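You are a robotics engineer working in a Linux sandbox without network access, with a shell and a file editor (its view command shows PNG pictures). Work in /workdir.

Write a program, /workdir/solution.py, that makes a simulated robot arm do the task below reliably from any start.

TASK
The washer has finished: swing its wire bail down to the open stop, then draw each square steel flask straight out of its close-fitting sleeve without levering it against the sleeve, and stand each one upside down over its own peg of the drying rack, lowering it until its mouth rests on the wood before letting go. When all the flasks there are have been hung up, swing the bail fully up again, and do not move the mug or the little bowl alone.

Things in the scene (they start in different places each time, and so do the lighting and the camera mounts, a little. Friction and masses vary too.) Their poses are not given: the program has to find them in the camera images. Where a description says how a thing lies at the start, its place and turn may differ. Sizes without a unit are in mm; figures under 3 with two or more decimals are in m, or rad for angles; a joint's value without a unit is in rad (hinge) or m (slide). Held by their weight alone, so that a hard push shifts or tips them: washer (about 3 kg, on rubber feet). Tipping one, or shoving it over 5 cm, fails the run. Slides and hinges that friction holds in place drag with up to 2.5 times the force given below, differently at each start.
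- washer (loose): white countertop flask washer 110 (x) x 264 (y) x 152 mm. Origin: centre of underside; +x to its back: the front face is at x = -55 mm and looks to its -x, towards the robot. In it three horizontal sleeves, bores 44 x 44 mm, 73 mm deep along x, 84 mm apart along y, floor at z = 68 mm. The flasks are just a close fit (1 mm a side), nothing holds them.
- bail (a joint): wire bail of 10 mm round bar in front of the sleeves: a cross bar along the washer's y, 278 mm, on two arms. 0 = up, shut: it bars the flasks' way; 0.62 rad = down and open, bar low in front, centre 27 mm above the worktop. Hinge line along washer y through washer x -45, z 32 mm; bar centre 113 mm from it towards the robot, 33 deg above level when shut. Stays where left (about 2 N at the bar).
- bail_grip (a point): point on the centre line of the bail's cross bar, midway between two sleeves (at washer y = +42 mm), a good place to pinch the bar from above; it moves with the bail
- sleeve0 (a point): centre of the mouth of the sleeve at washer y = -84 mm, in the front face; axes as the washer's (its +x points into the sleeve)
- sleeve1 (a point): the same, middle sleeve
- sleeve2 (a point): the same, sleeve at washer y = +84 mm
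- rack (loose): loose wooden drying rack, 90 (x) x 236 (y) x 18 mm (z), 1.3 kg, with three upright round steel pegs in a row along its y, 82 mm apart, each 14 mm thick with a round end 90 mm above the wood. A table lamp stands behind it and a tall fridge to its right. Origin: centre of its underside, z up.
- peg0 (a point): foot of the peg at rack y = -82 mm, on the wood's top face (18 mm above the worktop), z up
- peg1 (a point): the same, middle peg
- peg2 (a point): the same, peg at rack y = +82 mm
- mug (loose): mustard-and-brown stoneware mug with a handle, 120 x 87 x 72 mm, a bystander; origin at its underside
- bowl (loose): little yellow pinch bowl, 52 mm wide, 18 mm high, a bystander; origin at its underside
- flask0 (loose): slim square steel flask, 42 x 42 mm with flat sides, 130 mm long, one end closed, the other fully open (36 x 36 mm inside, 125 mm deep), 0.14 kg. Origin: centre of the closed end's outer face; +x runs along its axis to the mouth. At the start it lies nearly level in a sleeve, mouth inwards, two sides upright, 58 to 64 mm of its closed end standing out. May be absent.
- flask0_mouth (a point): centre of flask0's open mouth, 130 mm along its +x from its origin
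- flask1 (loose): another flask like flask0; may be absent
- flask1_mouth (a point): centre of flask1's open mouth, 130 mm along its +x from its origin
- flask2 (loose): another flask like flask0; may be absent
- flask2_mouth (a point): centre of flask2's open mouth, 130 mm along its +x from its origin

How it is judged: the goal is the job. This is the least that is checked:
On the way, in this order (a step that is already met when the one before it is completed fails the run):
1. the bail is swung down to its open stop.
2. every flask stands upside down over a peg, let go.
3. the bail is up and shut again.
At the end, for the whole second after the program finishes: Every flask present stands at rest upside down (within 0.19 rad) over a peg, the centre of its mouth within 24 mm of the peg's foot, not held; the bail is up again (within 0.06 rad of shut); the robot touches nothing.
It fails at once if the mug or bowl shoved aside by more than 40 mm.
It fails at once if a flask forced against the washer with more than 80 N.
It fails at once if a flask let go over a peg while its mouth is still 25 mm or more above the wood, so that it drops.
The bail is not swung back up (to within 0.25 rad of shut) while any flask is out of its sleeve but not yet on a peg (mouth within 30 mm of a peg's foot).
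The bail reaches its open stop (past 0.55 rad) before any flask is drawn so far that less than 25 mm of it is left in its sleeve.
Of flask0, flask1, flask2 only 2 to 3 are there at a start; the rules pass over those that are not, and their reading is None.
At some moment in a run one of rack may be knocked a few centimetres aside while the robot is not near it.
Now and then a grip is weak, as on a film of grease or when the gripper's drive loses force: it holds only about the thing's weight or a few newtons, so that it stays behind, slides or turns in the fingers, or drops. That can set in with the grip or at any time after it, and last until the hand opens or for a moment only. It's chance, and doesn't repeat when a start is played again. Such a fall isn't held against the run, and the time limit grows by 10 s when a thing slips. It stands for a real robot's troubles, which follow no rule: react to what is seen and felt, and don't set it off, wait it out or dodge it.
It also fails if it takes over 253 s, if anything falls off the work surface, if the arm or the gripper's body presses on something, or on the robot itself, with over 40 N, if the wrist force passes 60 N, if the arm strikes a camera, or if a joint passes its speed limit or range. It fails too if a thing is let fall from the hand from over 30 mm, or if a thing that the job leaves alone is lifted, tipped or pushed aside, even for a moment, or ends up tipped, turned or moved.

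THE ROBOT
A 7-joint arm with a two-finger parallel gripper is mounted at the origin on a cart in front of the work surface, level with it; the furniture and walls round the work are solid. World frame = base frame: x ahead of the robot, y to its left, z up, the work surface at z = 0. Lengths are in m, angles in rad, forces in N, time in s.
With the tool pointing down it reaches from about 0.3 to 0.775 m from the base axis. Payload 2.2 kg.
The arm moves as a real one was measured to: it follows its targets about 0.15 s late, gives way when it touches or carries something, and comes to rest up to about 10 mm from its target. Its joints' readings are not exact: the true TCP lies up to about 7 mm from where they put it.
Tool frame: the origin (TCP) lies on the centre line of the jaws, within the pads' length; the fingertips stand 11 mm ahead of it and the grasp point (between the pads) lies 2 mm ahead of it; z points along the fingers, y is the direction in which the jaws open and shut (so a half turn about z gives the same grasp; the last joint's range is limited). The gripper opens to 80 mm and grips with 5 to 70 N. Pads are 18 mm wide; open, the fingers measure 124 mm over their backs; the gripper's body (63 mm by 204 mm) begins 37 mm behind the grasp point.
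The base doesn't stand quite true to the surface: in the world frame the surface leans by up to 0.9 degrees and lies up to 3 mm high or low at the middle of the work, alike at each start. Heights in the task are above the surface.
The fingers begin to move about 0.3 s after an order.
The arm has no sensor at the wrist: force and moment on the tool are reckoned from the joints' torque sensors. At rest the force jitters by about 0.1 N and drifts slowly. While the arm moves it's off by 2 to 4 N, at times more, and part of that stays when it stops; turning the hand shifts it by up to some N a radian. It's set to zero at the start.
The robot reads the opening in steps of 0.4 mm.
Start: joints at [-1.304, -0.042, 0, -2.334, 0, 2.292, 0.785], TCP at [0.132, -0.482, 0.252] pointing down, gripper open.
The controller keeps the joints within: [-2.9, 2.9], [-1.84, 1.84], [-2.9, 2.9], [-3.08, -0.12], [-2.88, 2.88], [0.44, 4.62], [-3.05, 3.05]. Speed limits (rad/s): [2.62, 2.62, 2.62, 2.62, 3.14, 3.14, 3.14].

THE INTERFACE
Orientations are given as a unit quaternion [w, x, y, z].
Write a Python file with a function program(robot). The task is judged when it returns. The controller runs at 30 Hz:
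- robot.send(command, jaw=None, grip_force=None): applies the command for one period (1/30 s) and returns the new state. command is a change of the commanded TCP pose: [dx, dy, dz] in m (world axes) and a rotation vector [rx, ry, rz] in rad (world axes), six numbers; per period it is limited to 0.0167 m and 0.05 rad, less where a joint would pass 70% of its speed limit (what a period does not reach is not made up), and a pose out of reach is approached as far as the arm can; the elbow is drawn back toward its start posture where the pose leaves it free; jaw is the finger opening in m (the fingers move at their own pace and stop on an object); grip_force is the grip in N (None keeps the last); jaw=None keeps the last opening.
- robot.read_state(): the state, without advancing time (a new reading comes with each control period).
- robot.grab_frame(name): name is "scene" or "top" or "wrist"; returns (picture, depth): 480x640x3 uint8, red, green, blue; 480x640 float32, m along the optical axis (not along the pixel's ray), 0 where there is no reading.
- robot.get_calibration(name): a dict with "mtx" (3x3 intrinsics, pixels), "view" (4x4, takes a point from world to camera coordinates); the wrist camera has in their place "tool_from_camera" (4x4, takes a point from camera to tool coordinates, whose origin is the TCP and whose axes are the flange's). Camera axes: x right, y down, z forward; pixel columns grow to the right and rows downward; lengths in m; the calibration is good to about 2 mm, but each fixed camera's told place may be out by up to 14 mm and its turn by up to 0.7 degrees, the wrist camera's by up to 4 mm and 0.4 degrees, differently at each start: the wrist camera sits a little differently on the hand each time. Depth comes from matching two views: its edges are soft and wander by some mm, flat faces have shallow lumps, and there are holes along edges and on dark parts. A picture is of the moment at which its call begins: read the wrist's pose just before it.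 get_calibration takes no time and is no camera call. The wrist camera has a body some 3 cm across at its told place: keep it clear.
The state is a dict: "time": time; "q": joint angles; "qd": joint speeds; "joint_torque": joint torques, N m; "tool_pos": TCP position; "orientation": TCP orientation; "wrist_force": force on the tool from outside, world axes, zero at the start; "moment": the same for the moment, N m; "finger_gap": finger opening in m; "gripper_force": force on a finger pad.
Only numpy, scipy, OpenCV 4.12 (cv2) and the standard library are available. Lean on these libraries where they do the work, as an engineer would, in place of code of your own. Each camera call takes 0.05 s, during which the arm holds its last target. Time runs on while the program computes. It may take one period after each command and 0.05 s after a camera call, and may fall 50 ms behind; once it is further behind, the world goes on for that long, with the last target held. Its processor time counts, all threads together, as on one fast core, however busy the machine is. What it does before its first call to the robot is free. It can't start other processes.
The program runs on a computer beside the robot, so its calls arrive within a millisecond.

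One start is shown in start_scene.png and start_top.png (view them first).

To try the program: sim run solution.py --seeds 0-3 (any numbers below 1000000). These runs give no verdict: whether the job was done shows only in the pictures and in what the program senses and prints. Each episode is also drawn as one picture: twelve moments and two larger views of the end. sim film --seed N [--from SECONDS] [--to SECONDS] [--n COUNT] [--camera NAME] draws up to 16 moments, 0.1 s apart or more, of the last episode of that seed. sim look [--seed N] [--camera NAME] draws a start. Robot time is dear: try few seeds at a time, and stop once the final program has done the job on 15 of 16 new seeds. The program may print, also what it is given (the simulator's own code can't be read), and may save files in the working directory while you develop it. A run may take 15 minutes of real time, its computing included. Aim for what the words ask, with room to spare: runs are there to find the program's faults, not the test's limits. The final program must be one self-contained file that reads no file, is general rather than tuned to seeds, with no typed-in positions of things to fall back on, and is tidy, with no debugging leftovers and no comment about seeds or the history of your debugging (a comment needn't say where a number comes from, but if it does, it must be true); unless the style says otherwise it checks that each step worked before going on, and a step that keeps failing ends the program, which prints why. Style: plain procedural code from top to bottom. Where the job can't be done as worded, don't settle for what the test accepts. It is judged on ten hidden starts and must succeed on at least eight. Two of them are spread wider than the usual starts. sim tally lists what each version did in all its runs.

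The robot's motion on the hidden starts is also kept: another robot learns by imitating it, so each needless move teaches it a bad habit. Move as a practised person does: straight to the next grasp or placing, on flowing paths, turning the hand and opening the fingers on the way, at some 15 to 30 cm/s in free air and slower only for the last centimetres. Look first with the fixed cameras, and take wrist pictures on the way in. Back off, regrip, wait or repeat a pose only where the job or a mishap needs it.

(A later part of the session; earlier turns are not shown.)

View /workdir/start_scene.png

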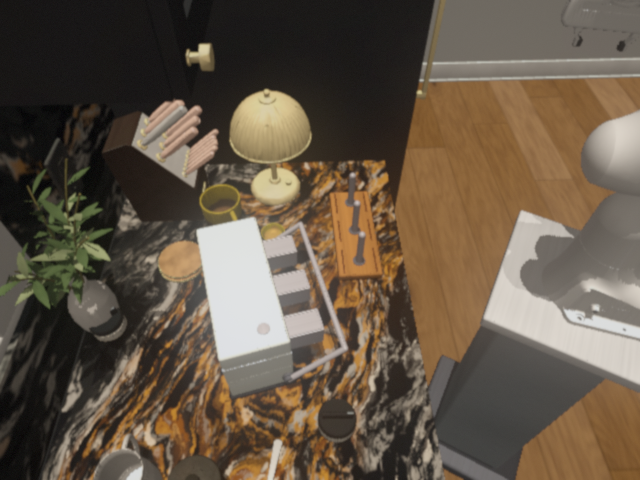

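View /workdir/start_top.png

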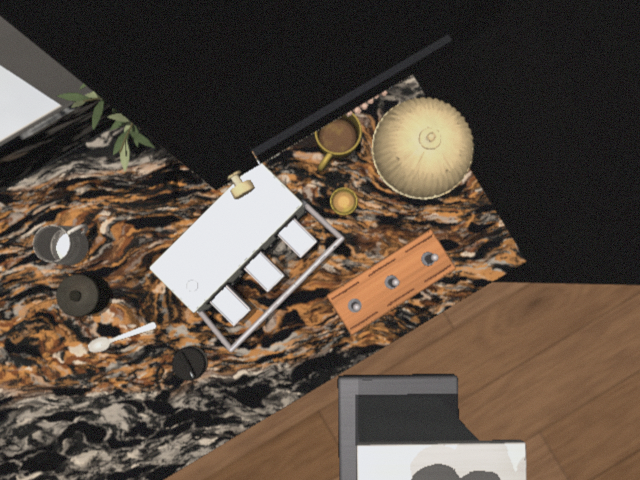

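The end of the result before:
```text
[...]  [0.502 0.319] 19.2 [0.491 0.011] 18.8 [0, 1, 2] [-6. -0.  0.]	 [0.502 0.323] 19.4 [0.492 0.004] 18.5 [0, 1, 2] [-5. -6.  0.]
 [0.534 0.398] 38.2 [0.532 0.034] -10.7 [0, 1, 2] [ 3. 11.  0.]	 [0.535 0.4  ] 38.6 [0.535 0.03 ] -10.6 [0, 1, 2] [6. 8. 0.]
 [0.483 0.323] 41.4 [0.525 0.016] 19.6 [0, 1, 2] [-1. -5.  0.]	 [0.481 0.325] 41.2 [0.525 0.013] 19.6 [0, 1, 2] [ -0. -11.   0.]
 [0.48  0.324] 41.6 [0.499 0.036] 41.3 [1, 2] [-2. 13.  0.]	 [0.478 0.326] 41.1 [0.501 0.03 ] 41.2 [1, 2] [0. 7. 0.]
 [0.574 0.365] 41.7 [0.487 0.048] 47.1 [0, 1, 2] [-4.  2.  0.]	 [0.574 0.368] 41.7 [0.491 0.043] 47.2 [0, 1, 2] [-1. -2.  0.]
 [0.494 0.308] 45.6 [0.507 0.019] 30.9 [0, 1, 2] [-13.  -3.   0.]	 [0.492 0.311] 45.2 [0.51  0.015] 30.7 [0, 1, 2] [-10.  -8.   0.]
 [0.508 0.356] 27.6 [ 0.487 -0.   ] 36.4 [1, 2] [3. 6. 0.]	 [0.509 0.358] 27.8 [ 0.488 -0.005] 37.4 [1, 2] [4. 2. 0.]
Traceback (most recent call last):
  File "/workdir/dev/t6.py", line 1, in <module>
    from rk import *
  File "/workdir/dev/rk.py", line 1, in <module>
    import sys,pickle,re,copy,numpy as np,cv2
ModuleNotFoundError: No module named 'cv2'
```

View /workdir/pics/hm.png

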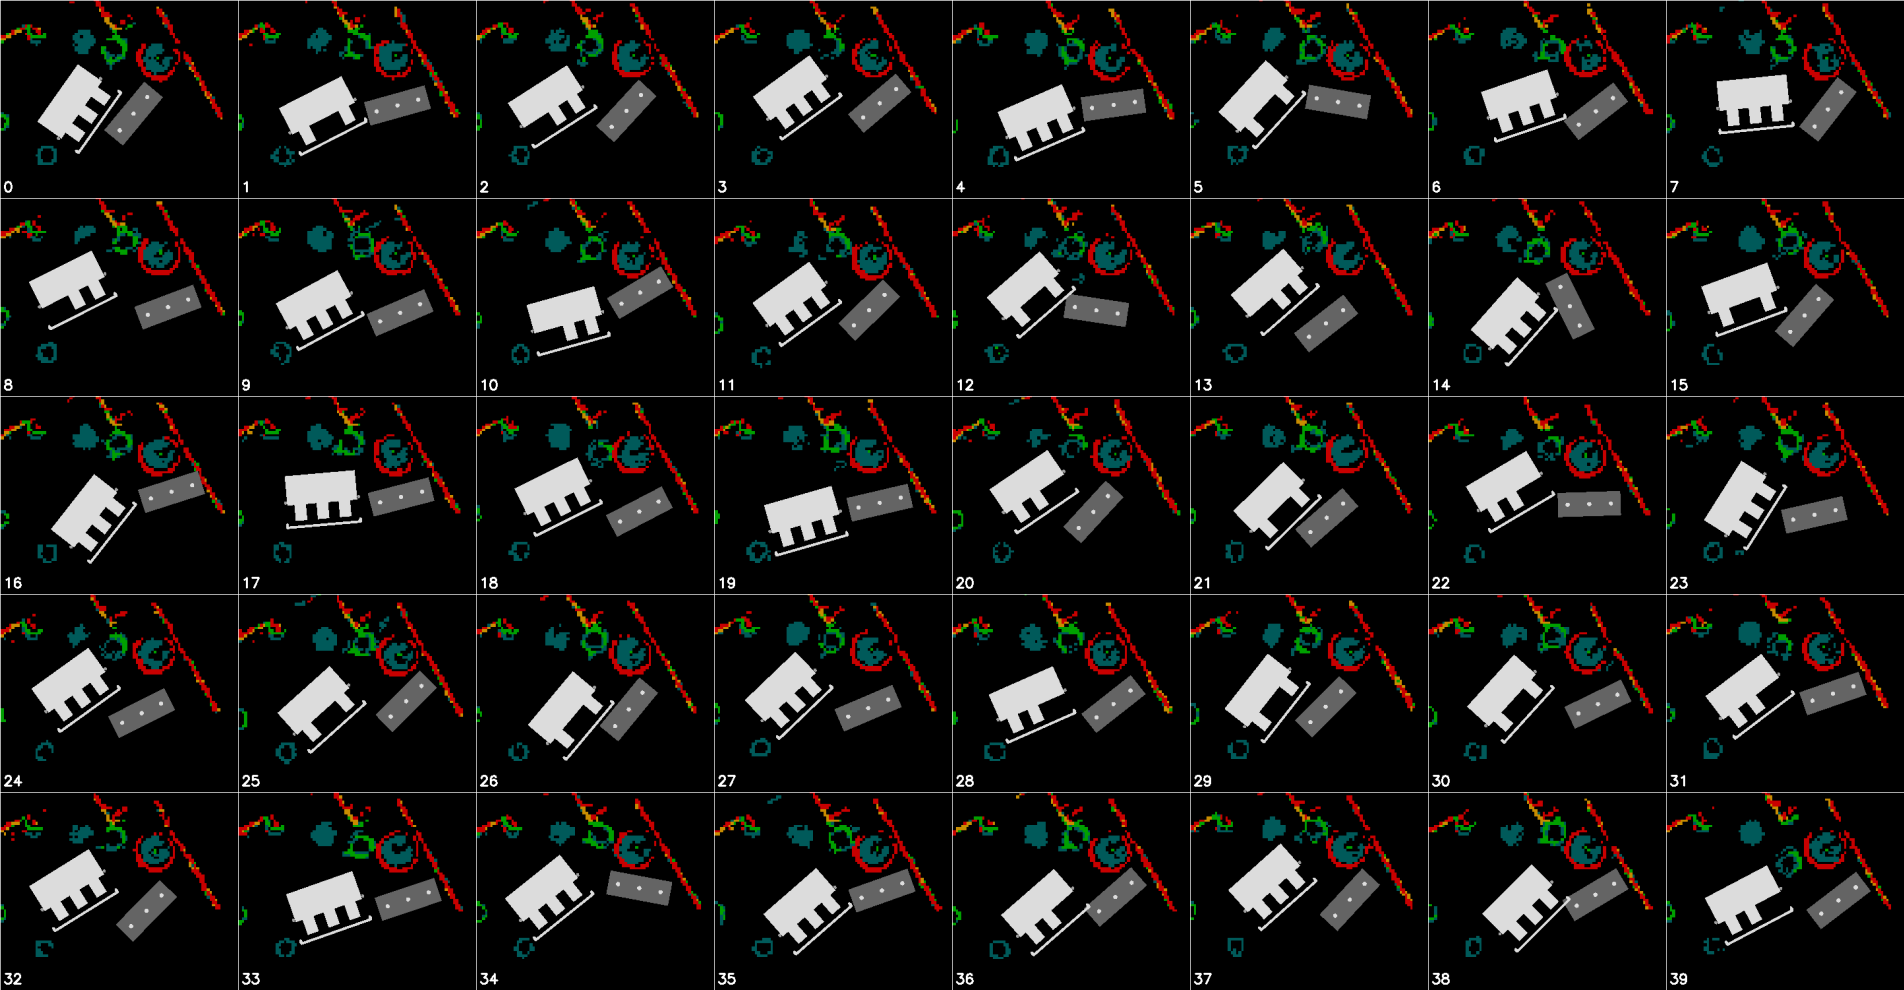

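```bash
cd /workdir && export OMP_NUM_THREADS=1; python3 dev/t6.py
```

View /workdir/pics/hm.png

```text
multiprocessing.pool.RemoteTraceback: 
"""
Traceback (most recent call last):
  File "/workdir/dev/t6.py", line 9, in one
    d=np.round((sc.shifts['top']-s0.shifts['top'])[:2]/.004).astype(int); sc.oddments=np.roll(s0.oddments,d,(0,1))
                ^^^^^^^^^
AttributeError: 'types.SimpleNamespace' object has no attribute 'shifts'
"""

The above exception was the direct cause of the following exception:

Traceback (most recent call last):
  File "/workdir/dev/t6.py", line 26, in <module>
    with Pool(4) as p: r=p.map(one,range(13,25))
                         ~~~~~^^^^^^^^^^^^^^^^^^
AttributeError: 'types.SimpleNamespace' object has no attribute 'shifts'
```

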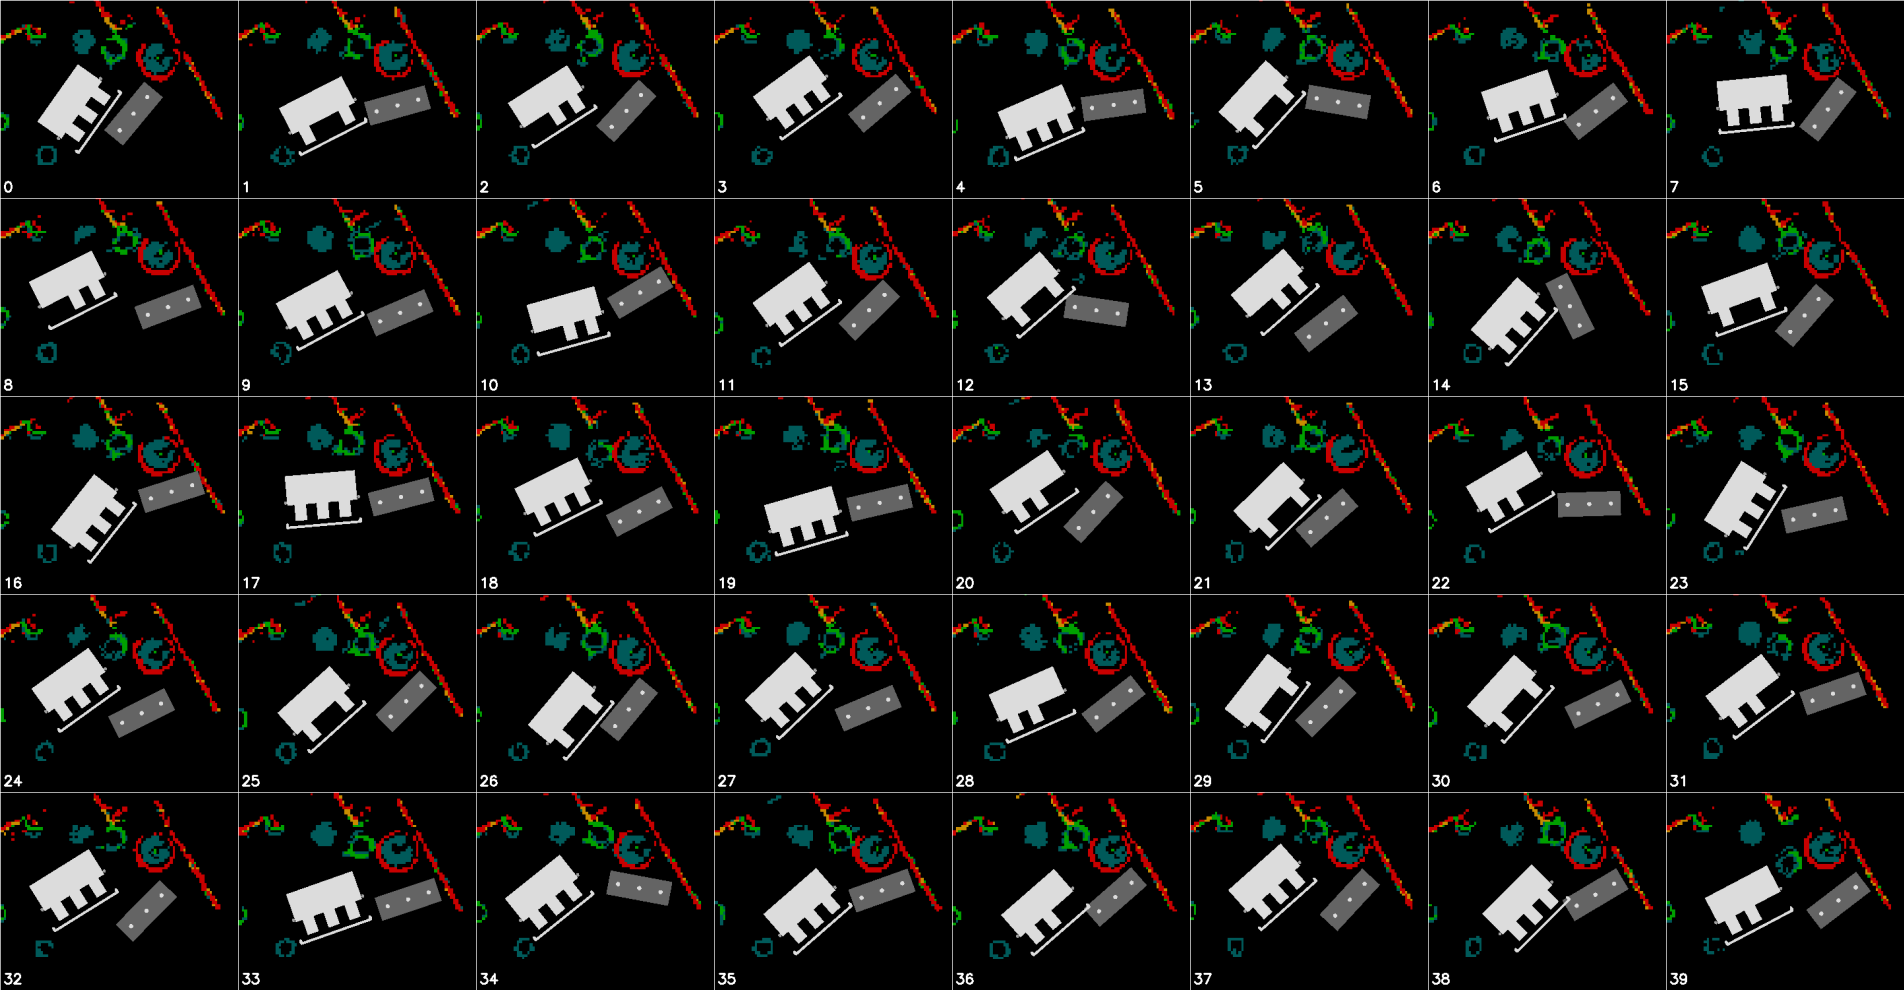

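```bash
cd /workdir && export OMP_NUM_THREADS=1; python3 - <<'E'
s=open('dev/t6.py').read()
s=s.replace("range(13,25)","range(17,25)")
s=s.replace("    d=np.round((sc.shifts['top']-s0.shifts['top'])[:2]/.004).astype(int); sc.oddments=np.roll(s0.oddments,d,(0,1))\n","")
s=s.replace("    prev=None\n","""    first=next(e[1] for e in ev if 'see_rack' in e[2] and abs(e[1][0]-ev[0][1][0])+abs(e[1][1]-ev[0][1][1])>.2); off=np.array(first[:2])/1e3-s0.rack[:2,3]
    if np.linalg.norm(off)>.016: off=np.array(ev[0][1][:2])/1e3-s0.rack[:2,3]
    sc.shifts['top']=s0.shifts['top']+[*off,0]; sc.oddments=np.roll(s0.oddments,np.round(off/.004).astype(int),(0,1))
""")
open('dev/t6.py','w').write(s)
E
python3 dev/t6.py && cp pics/hm.png pics/votes.png
```

```text
17   8.4 M 14 M 10 M 11 M 13 False (array([11.,  3., -0.]), np.float64(0.1), np.float64(0.027))
17  12.2 . 30 M  1 . 30 . 30 True (array([ 3.,  3., -0.]), np.float64(0.0), np.float64(0.002))
18   8.9 M  5 M  6 M  6 M  6 True (array([-4., -4., -1.]), np.float64(0.49), np.float64(0.04))
18  13.0 M 43 M 43 M 45 M 41 False (array([-41.,  13.,  -0.]), np.float64(0.28), np.float64(0.216))
18  15.1 . 30 . 30 . 30 . 30 True (array([ 0., -0., -0.]), np.float64(0.0), np.float64(0.0))
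18  17.8 M 67 . 30 M 69 M 61 False (array([ 6., 66., -3.]), np.float64(0.05), np.float64(0.05))
18  19.5 M 16 M 14 M 16 M 14 False (array([-0., 15., -3.]), np.float64(0.33), np.float64(0.07))
18  21.7 . 30 . 30 . 30 . 30 True (array([0., 0., 0.]), np.float64(-0.0), np.float64(-0.0))
18  24.4 M 68 . 30 . 30 M 12 True (array([ 0., -0.,  0.]), np.float64(-0.0), np.float64(-0.0))
18  27.2 . 30 . 30 . 30 . 30 True (array([-0., -0., -0.]), np.float64(-0.0), np.float64(-0.0))
19   8.6 M  8 M  8 M 10 M  6 True (array([0., 8., 1.]), np.float64(0.29), np.float64(0.016))
19  12.6 M 19 M 18 . 30 M 16 False (array([ 7., 17.,  1.]), np.float64(0.11), np.float64(0.06))
19  14.2 M 18 M 18 . 30 M 15 False (array([ 7., 16.,  3.]), np.float64(0.11), np.float64(0.063))
19  17.5 M 33 M 37 M 35 M 34 False (array([-33.,   9.,  -1.]), np.float64(0.12), np.float64(0.173))
19  18.6 M 10 M 13 M 17 M 10 False (array([-7.,  8.,  2.]), np.float64(0.08), np.float64(0.04))
19  20.4 M 13 M 15 M 15 M 13 False (array([-10.,  10.,   2.]), np.float64(0.15), np.float64(0.058))
19  24.7 M 18 M 19 M 19 M 18 False (array([-16.,  10.,   5.]), np.float64(0.34), np.float64(0.17))
19  28.6 M  9 M  9 M 11 M  7 True (array([-2.,  9.,  0.]), np.float64(0.31), np.float64(0.024))
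19  30.2 M 10 M 10 M 12 M  9 True (array([-3., 10.,  1.]), np.float64(0.28), np.float64(0.037))
19  33.7 M  6 M  6 M  8 M  5 True (array([-3.,  5.,  0.]), np.float64(0.34), np.float64(0.02))
20   8.1 M  6 M  5 M  6 M  6 True (array([ 2., -5., -1.]), np.float64(0.34), np.float64(0.018))
20  12.0 M  5 M  5 M  3 . 30 True (array([-4., -1., -0.]), np.float64(0.33), np.float64(0.006))
20  13.7 M  5 M  6 M  4 M  6 True (array([-5.,  1., -1.]), np.float64(0.34), np.float64(0.011))
20  18.3 M  2 M  2 M  1 M  3 True (array([-1., -2., -0.]), np.float64(0.55), np.float64(0.003))
20  22.1 M  1 M  1 M  2 M  2 True (array([ 0., -1., -0.]), np.float64(0.58), np.float64(0.001))
20  24.3 M  5 M  5 M  2 . 30 True (array([-5., -1.,  0.]), np.float64(0.06), np.float64(0.003))
20  25.9 M  5 M  4 M  2 . 30 True (array([-4., -3.,  0.]), np.float64(0.13), np.float64(0.004))
20  30.1 M  6 M  6 M  4 M  7 True (array([-4., -4.,  1.]), np.float64(0.43), np.float64(0.009))
21   8.4 M  9 M  9 . 30 M  7 True (array([-7.,  6., -0.]), np.float64(0.53), np.float64(0.019))
21  10.6 M  9 M 10 . 30 M  8 True (array([-7.,  6.,  0.]), np.float64(0.52), np.float64(0.02))
21  15.5 M  8 M  8 M  9 M  6 True (array([-6.,  5., -1.]), np.float64(0.16), np.float64(0.018))
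21  17.4 M  6 M  5 M  7 M  5 True (array([-3.,  5.,  0.]), np.float64(0.14), np.float64(0.011))
21  22.4 M  7 M  7 M  8 M  6 True (array([-3.,  7.,  1.]), np.float64(0.56), np.float64(0.025))
21  26.4 M 14 M 13 . 30 M  5 True (array([-8., 11., -0.]), np.float64(0.02), np.float64(0.012))
21  28.0 M 14 M 14 . 30 M  5 True (array([-8., 11., -0.]), np.float64(0.07), np.float64(0.012))
21  32.3 M 21 M 21 M 22 M 20 False (array([-9., 19.,  1.]), np.float64(0.42), np.float64(0.148))
21  36.1 M  9 M 10 . 30 M  4 True (array([-6.,  8.,  1.]), np.float64(0.16), np.float64(0.01))
21  37.7 M  9 M  9 . 30 M  3 True (array([-5.,  7., -0.]), np.float64(0.18), np.float64(0.007))
21  41.3 M  7 M  6 M  8 M  6 True (array([-4.,  6., -0.]), np.float64(0.31), np.float64(0.017))
22   8.6 M  4 M  2 M  3 M  1 True (array([-0.,  1., -0.]), np.float64(0.07), np.float64(0.0))
22  12.2 . 30 M  4 M  2 M  1 True (array([ 0.,  1., -0.]), np.float64(0.03), np.float64(0.0))
22  13.8 M  6 M  5 M  2 M  5 True (array([ 2., -3.,  0.]), np.float64(0.07), np.float64(0.004))
22  17.6 M  5 M  5 M  7 M  3 True (array([-1.,  5.,  1.]), np.float64(0.32), np.float64(0.012))
22  21.4 M  4 M  4 M  6 M  3 True (array([-3.,  3.,  1.]), np.float64(0.38), np.float64(0.006))
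22  23.1 M  4 M  4 M  6 M  2 True (array([-3.,  2., -0.]), np.float64(0.39), np.float64(0.005))
22  26.9 M  3 M  3 M  4 M  2 True (array([-2.,  2., -0.]), np.float64(0.39), np.float64(0.004))
22  32.7 M  1 M  0 M  1 M  1 True (array([0., 0., 0.]), np.float64(0.43), np.float64(0.001))
22  37.5 M  0 M  1 M  1 M  2 True (array([-0., -0.,  1.]), np.float64(0.44), np.float64(0.006))
22  42.2 M  1 M  1 M  2 M  1 True (array([-1., -0.,  0.]), np.float64(0.44), np.float64(0.001))
22  47.0 M  1 M  1 M  0 M  2 True (array([ 1., -1.,  0.]), np.float64(0.42), np.float64(0.001))
23  10.8 M  8 M  9 M 10 M  7 True (array([-8.,  1., -1.]), np.float64(0.31), np.float64(0.029))
23  15.9 M 12 M 12 M 13 M 11 False (array([-10.,   7.,   0.]), np.float64(0.13), np.float64(0.033))
23  17.4 M  9 M 10 M 11 M  8 True (array([-8.,  6., -0.]), np.float64(0.18), np.float64(0.021))
23  21.8 M  4 M  4 M  6 M  2 True (array([-3.,  3., -0.]), np.float64(0.49), np.float64(0.005))
23  25.6 M  9 M  9 M 10 M  8 True (array([-6.,  7., -1.]), np.float64(0.33), np.float64(0.021))
23  27.3 M 11 M 11 M 12 M 10 True (array([-6.,  9., -1.]), np.float64(0.32), np.float64(0.037))
23  30.9 M 34 M 35 M 36 M 33 False (array([-34.,   2.,  -1.]), np.float64(0.27), np.float64(0.317))
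24   8.4 M  9 M  8 M  7 M 11 True (array([ 8., -4., -0.]), np.float64(0.51), np.float64(0.043))
24  12.7 M  2 M  4 M  3 M  4 True (array([-2., -2., -0.]), np.float64(0.22), np.float64(0.004))
24  14.4 M  3 M  4 M  2 M  5 True (array([-0., -4.,  1.]), np.float64(0.17), np.float64(0.006))
24  19.0 M  1 M  2 M  1 M  3 True (array([-1., -1.,  0.]), np.float64(0.49), np.float64(0.002))
24  21.2 M  1 M  2 M  1 M  2 True (array([-1., -1.,  0.]), np.float64(0.49), np.float64(0.002))
24  23.5 M  0 M  1 M  2 M  1 True (array([-0.,  0.,  0.]), np.float64(0.56), np.float64(0.0))
24  28.0 M  2 M  5 . 30 . 30 True (array([-2.,  2., -0.]), np.float64(0.02), np.float64(0.001))
24  29.9 M  3 M  5 . 30 . 30 True (array([-3.,  1., -0.]), np.float64(0.06), np.float64(0.005))
24  34.3 M  1 M  2 M  2 M  2 True (array([-1., -1.,  0.]), np.float64(0.35), np.float64(0.003))
24  39.6 M  3 M  4 . 30 . 30 True (array([-4.,  0.,  0.]), np.float64(0.12), np.float64(0.016))
24  41.4 M  4 M  4 . 30 . 30 True (array([-3., -3., -0.]), np.float64(0.15), np.float64(0.018))
```

View /workdir/pics/votes.png

```bash
cd /workdir && grep -E "rack|survey" data/run21.txt | head -40; grep -E "rack|survey" data/run17.txt data/run18.txt | head -60
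```

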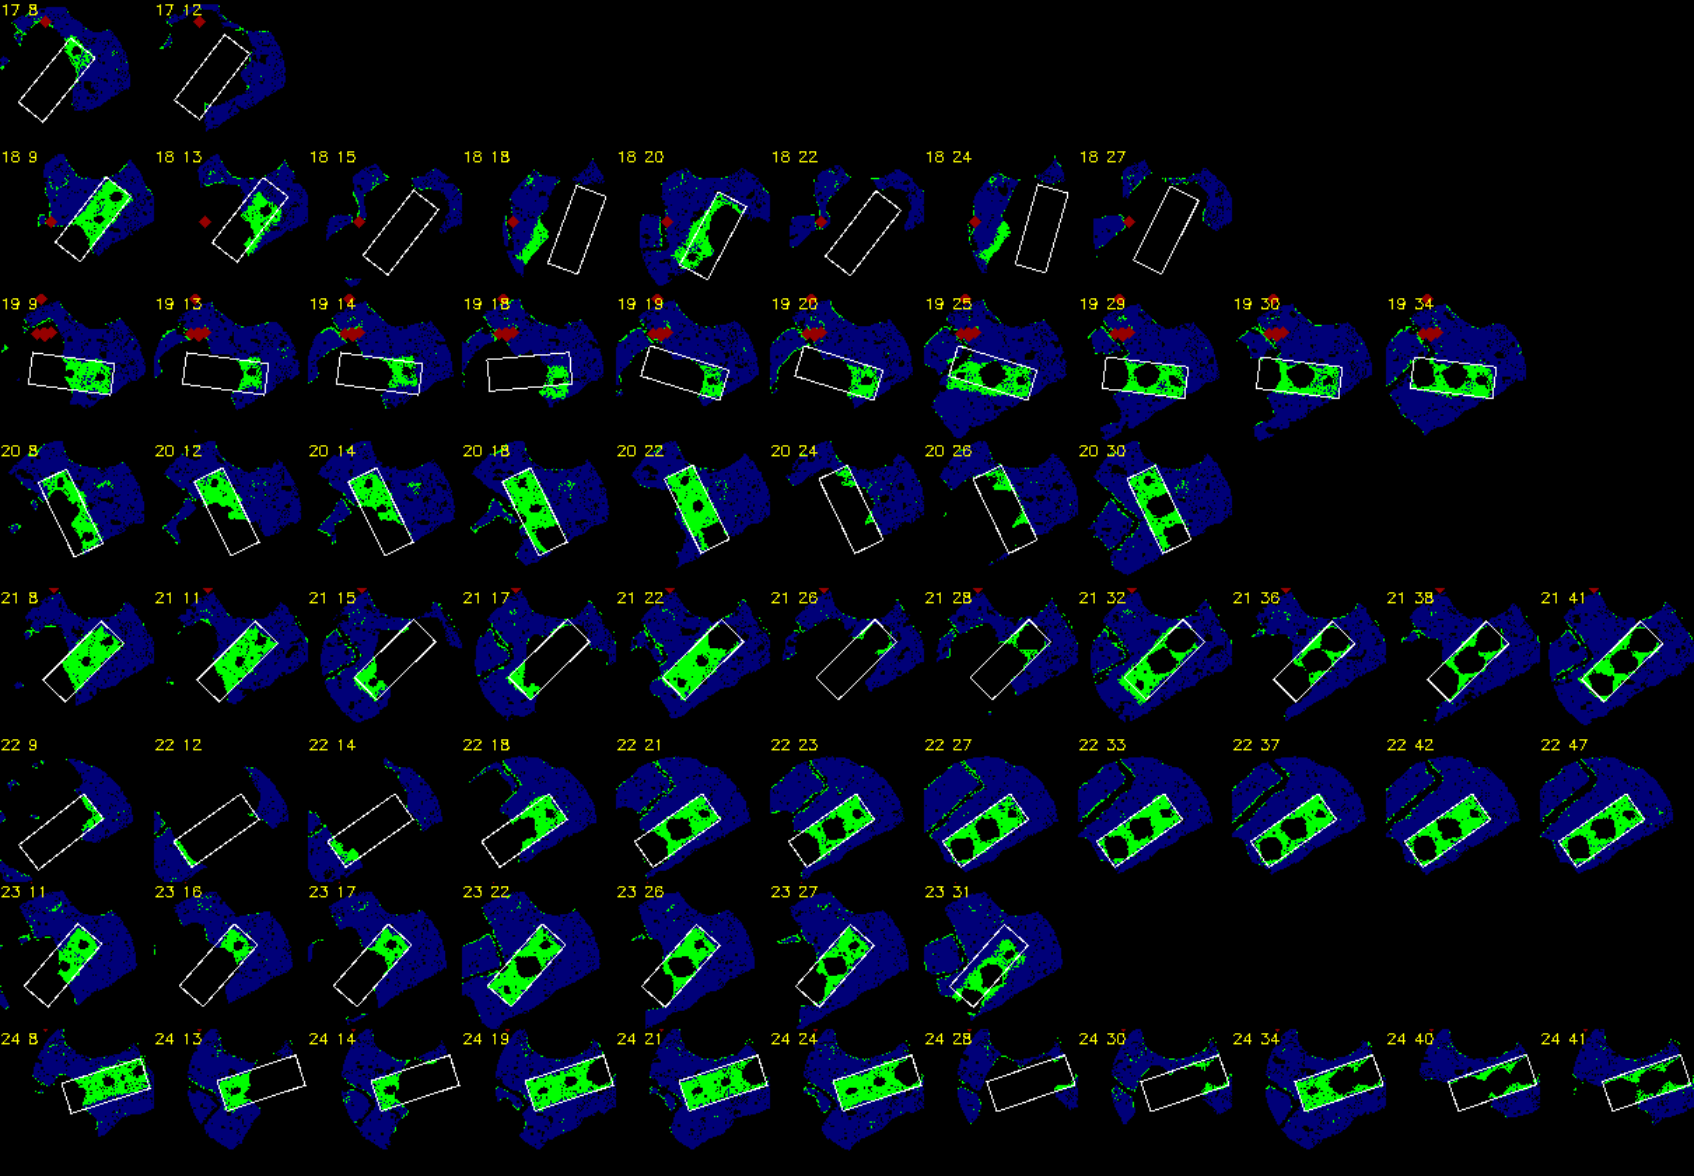

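```text
  0.0-  0.0 w  5 survey [503ms] W 534.1 360.1 0.0 y35.65 R 471.4 65.3 0.0 y45.10 [0, 1, 2]
  8.4-  8.4 w 20 check_rack [55ms] True 487.5 69.5 1.0 y45.10
 10.6- 10.6 w 26 check_rack [53ms] True 487.5 69.5 1.0 y45.10
 12.7- 12.7 w 32 see_rack [3ms] True 490.8 60.7 1.4 y45.10
 13.2- 13.2 w 34 see_rack [4ms] True 492.0 60.0 2.4 y44.83
 13.5- 13.5 w 36 see_rack [0ms] True 493.7 59.3 2.3 y44.45
 15.2- 15.2 w 39 see_rack [5ms] True 493.7 59.3 2.3 y44.45
 15.5- 15.5 w 41 check_rack [70ms] True 493.7 59.3 2.3 y44.45
 17.4- 17.4 w 47 check_rack [66ms] True 493.7 59.3 2.3 y44.45
 22.4- 22.4 w 60 check_rack [76ms] True 493.7 59.3 2.3 y44.45
 24.4- 24.4 w 66 see_rack [4ms] True 491.3 61.6 0.6 y44.45
 25.1- 25.1 w 69 see_rack [0ms] True 492.5 60.9 1.4 y44.60
 25.2- 25.2 w 72 see_rack [4ms] True 493.0 60.8 1.7 y44.60
 26.1- 26.1 w 75 see_rack [4ms] True 493.0 60.8 1.7 y44.60
 26.4- 26.4 w 78 check_rack [113ms] True 493.0 60.8 1.7 y44.60
 28.0- 28.0 w 86 check_rack [85ms] True 493.0 60.8 1.7 y44.60
 32.3- 32.3 w100 check_rack [106ms] True 493.0 60.8 1.7 y44.60
 34.3- 34.3 w109 see_rack [4ms] True 493.0 60.8 1.7 y44.60
 35.0- 35.0 w113 see_rack [0ms] True 488.4 72.6 0.8 y44.60
 35.4- 35.4 w116 see_rack [4ms] True 488.1 73.0 0.9 y44.60
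 35.8- 35.8 w119 see_rack [4ms] True 488.1 73.0 0.9 y44.60
 36.1- 36.1 w123 check_rack [118ms] True 488.1 73.0 0.9 y44.60
 37.7- 37.7 w128 check_rack [94ms] True 488.1 73.0 0.9 y44.60
 41.3- 41.3 w139 check_rack [97ms] True 488.1 73.0 0.9 y44.60
 47.2- 47.2 w163 check_rack [111ms] True 488.1 73.0 0.9 y44.60
 51.9- 51.9 w189 check_rack [114ms] True 488.1 73.0 0.9 y44.60
 56.6- 56.6 w216 check_rack [103ms] True 488.1 73.0 0.9 y44.60
 61.4- 61.4 w249 check_rack [128ms] True 488.1 73.0 0.9 y44.60
 66.2- 66.2 w289 check_rack [103ms] True 488.1 73.0 0.9 y44.60
 71.0- 71.0 w327 check_rack [111ms] True 488.1 73.0 0.9 y44.60
data/run17.txt:  0.0-  0.0 w  2 survey [502ms] W 514.3 384.6 0.0 y54.53 R 466.3 146.2 0.0 y50.89 [0, 1, 2]
data/run17.txt:  8.4-  8.4 w 16 check_rack [47ms] True 469.0 145.6 -0.3 y50.89
data/run17.txt: 10.4- 10.4 w 20 see_rack [4ms] True 479.9 144.1 0.7 y50.89
data/run17.txt: 10.7- 10.7 w 21 see_rack [0ms] True 477.7 142.0 1.1 y52.53
data/run17.txt: 11.0- 11.0 w 22 see_rack [4ms] True 477.8 141.8 -0.1 y52.57
data/run17.txt: 11.9- 11.9 w 24 see_rack [4ms] True 477.8 141.8 -0.1 y52.57
data/run17.txt: 12.2- 12.2 w 25 check_rack [49ms] False 499.7 103.7 -0.1 y63.44
data/run18.txt:  0.0-  0.0 w  2 survey [516ms] W 545.7 317.8 0.0 y5.51 R 484.5 39.8 0.0 y52.14 [0, 1, 2]
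data/run18.txt:  8.9-  8.9 w 17 check_rack [48ms] True 491.3 41.7 1.4 y52.14
data/run18.txt: 11.3- 11.3 w 22 see_rack [6ms] True 490.0 35.6 0.2 y52.14
data/run18.txt: 12.3- 12.3 w 24 see_rack [4ms] True 490.3 33.2 1.7 y52.00
data/run18.txt: 12.9- 12.9 w 26 see_rack [4ms] False 490.3 33.2 1.7 y52.00
data/run18.txt:  9.2- 12.9 w 26 carry [419ms] rack
data/run18.txt: 13.0- 13.0 w 27 check_rack [53ms] False 450.2 42.6 1.7 y52.83
data/run18.txt: 13.5- 13.5 w 29 see_rack [4ms] True 452.4 42.7 2.0 y52.83
data/run18.txt: 13.8- 13.8 w 30 see_rack [4ms] True 452.5 42.5 2.5 y52.83
data/run18.txt: 14.2- 14.2 w 32 see_rack [4ms] True 453.3 43.1 2.6 y52.19
data/run18.txt: 14.8- 14.8 w 34 see_rack [4ms] True 453.3 43.1 2.6 y52.19
data/run18.txt: 15.1- 15.1 w 36 check_rack [61ms] False 461.1 -20.8 2.6 y69.74
data/run18.txt: 15.4- 15.4 w 37 see_rack [4ms] True 461.1 -20.8 2.6 y69.74
data/run18.txt: 16.5- 16.5 w 39 see_rack [4ms] True 461.1 -20.8 2.6 y69.74
data/run18.txt: 17.0- 17.0 w 41 see_rack [4ms] True 461.1 -20.8 2.6 y69.74
data/run18.txt: 17.5- 17.5 w 43 see_rack [4ms] True 461.1 -20.8 2.6 y69.74
data/run18.txt: 17.8- 17.8 w 45 check_rack [76ms] False 457.6 56.8 2.6 y62.10
data/run18.txt: 18.1- 18.1 w 46 see_rack [6ms] True 457.6 56.8 2.6 y62.10
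data/run18.txt: 19.4- 19.4 w 50 see_rack [0ms] False 444.6 30.7 2.3 y62.10
data/run18.txt: 17.9- 19.4 w 50 carry [264ms] rack
data/run18.txt: 19.5- 19.5 w 51 check_rack [87ms] False 450.7 47.3 2.3 y52.44
data/run18.txt: 19.7- 19.7 w 53 see_rack [4ms] True 451.1 40.0 2.2 y52.44
data/run18.txt: 20.5- 20.5 w 56 see_rack [4ms] True 451.7 41.1 2.0 y52.28
data/run18.txt: 20.9- 20.9 w 58 see_rack [4ms] True 451.3 41.8 2.5 y52.28
data/run18.txt: 21.4- 21.4 w 60 see_rack [4ms] True 451.3 41.8 2.5 y52.28
data/run18.txt: 21.7- 21.7 w 62 check_rack [118ms] False 464.5 -28.4 2.5 y74.05
data/run18.txt: 22.0- 22.0 w 64 see_rack [8ms] True 464.5 -28.4 2.5 y74.05
data/run18.txt: 23.1- 23.1 w 67 see_rack [4ms] True 464.5 -28.4 2.5 y74.05
data/run18.txt: 23.6- 23.6 w 69 see_rack [4ms] True 464.5 -28.4 2.5 y74.05
data/run18.txt: 24.1- 24.1 w 71 see_rack [8ms] True 464.5 -28.4 2.5 y74.05
data/run18.txt: 24.4- 24.4 w 73 check_rack [83ms] False 460.1 56.5 2.5 y63.41
data/run18.txt: 24.7- 24.7 w 75 see_rack [4ms] True 460.1 56.5 2.5 y63.41
data/run18.txt: 26.0- 26.0 w 78 see_rack [4ms] True 460.1 56.5 2.5 y63.41
data/run18.txt: 26.5- 26.5 w 80 see_rack [4ms] True 460.1 56.5 2.5 y63.41
data/run18.txt: 26.9- 26.9 w 83 see_rack [8ms] True 460.1 56.5 2.5 y63.41
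data/run18.txt: 27.2- 27.2 w 86 check_rack [91ms] False 503.3 129.4 2.5 y65.74
```

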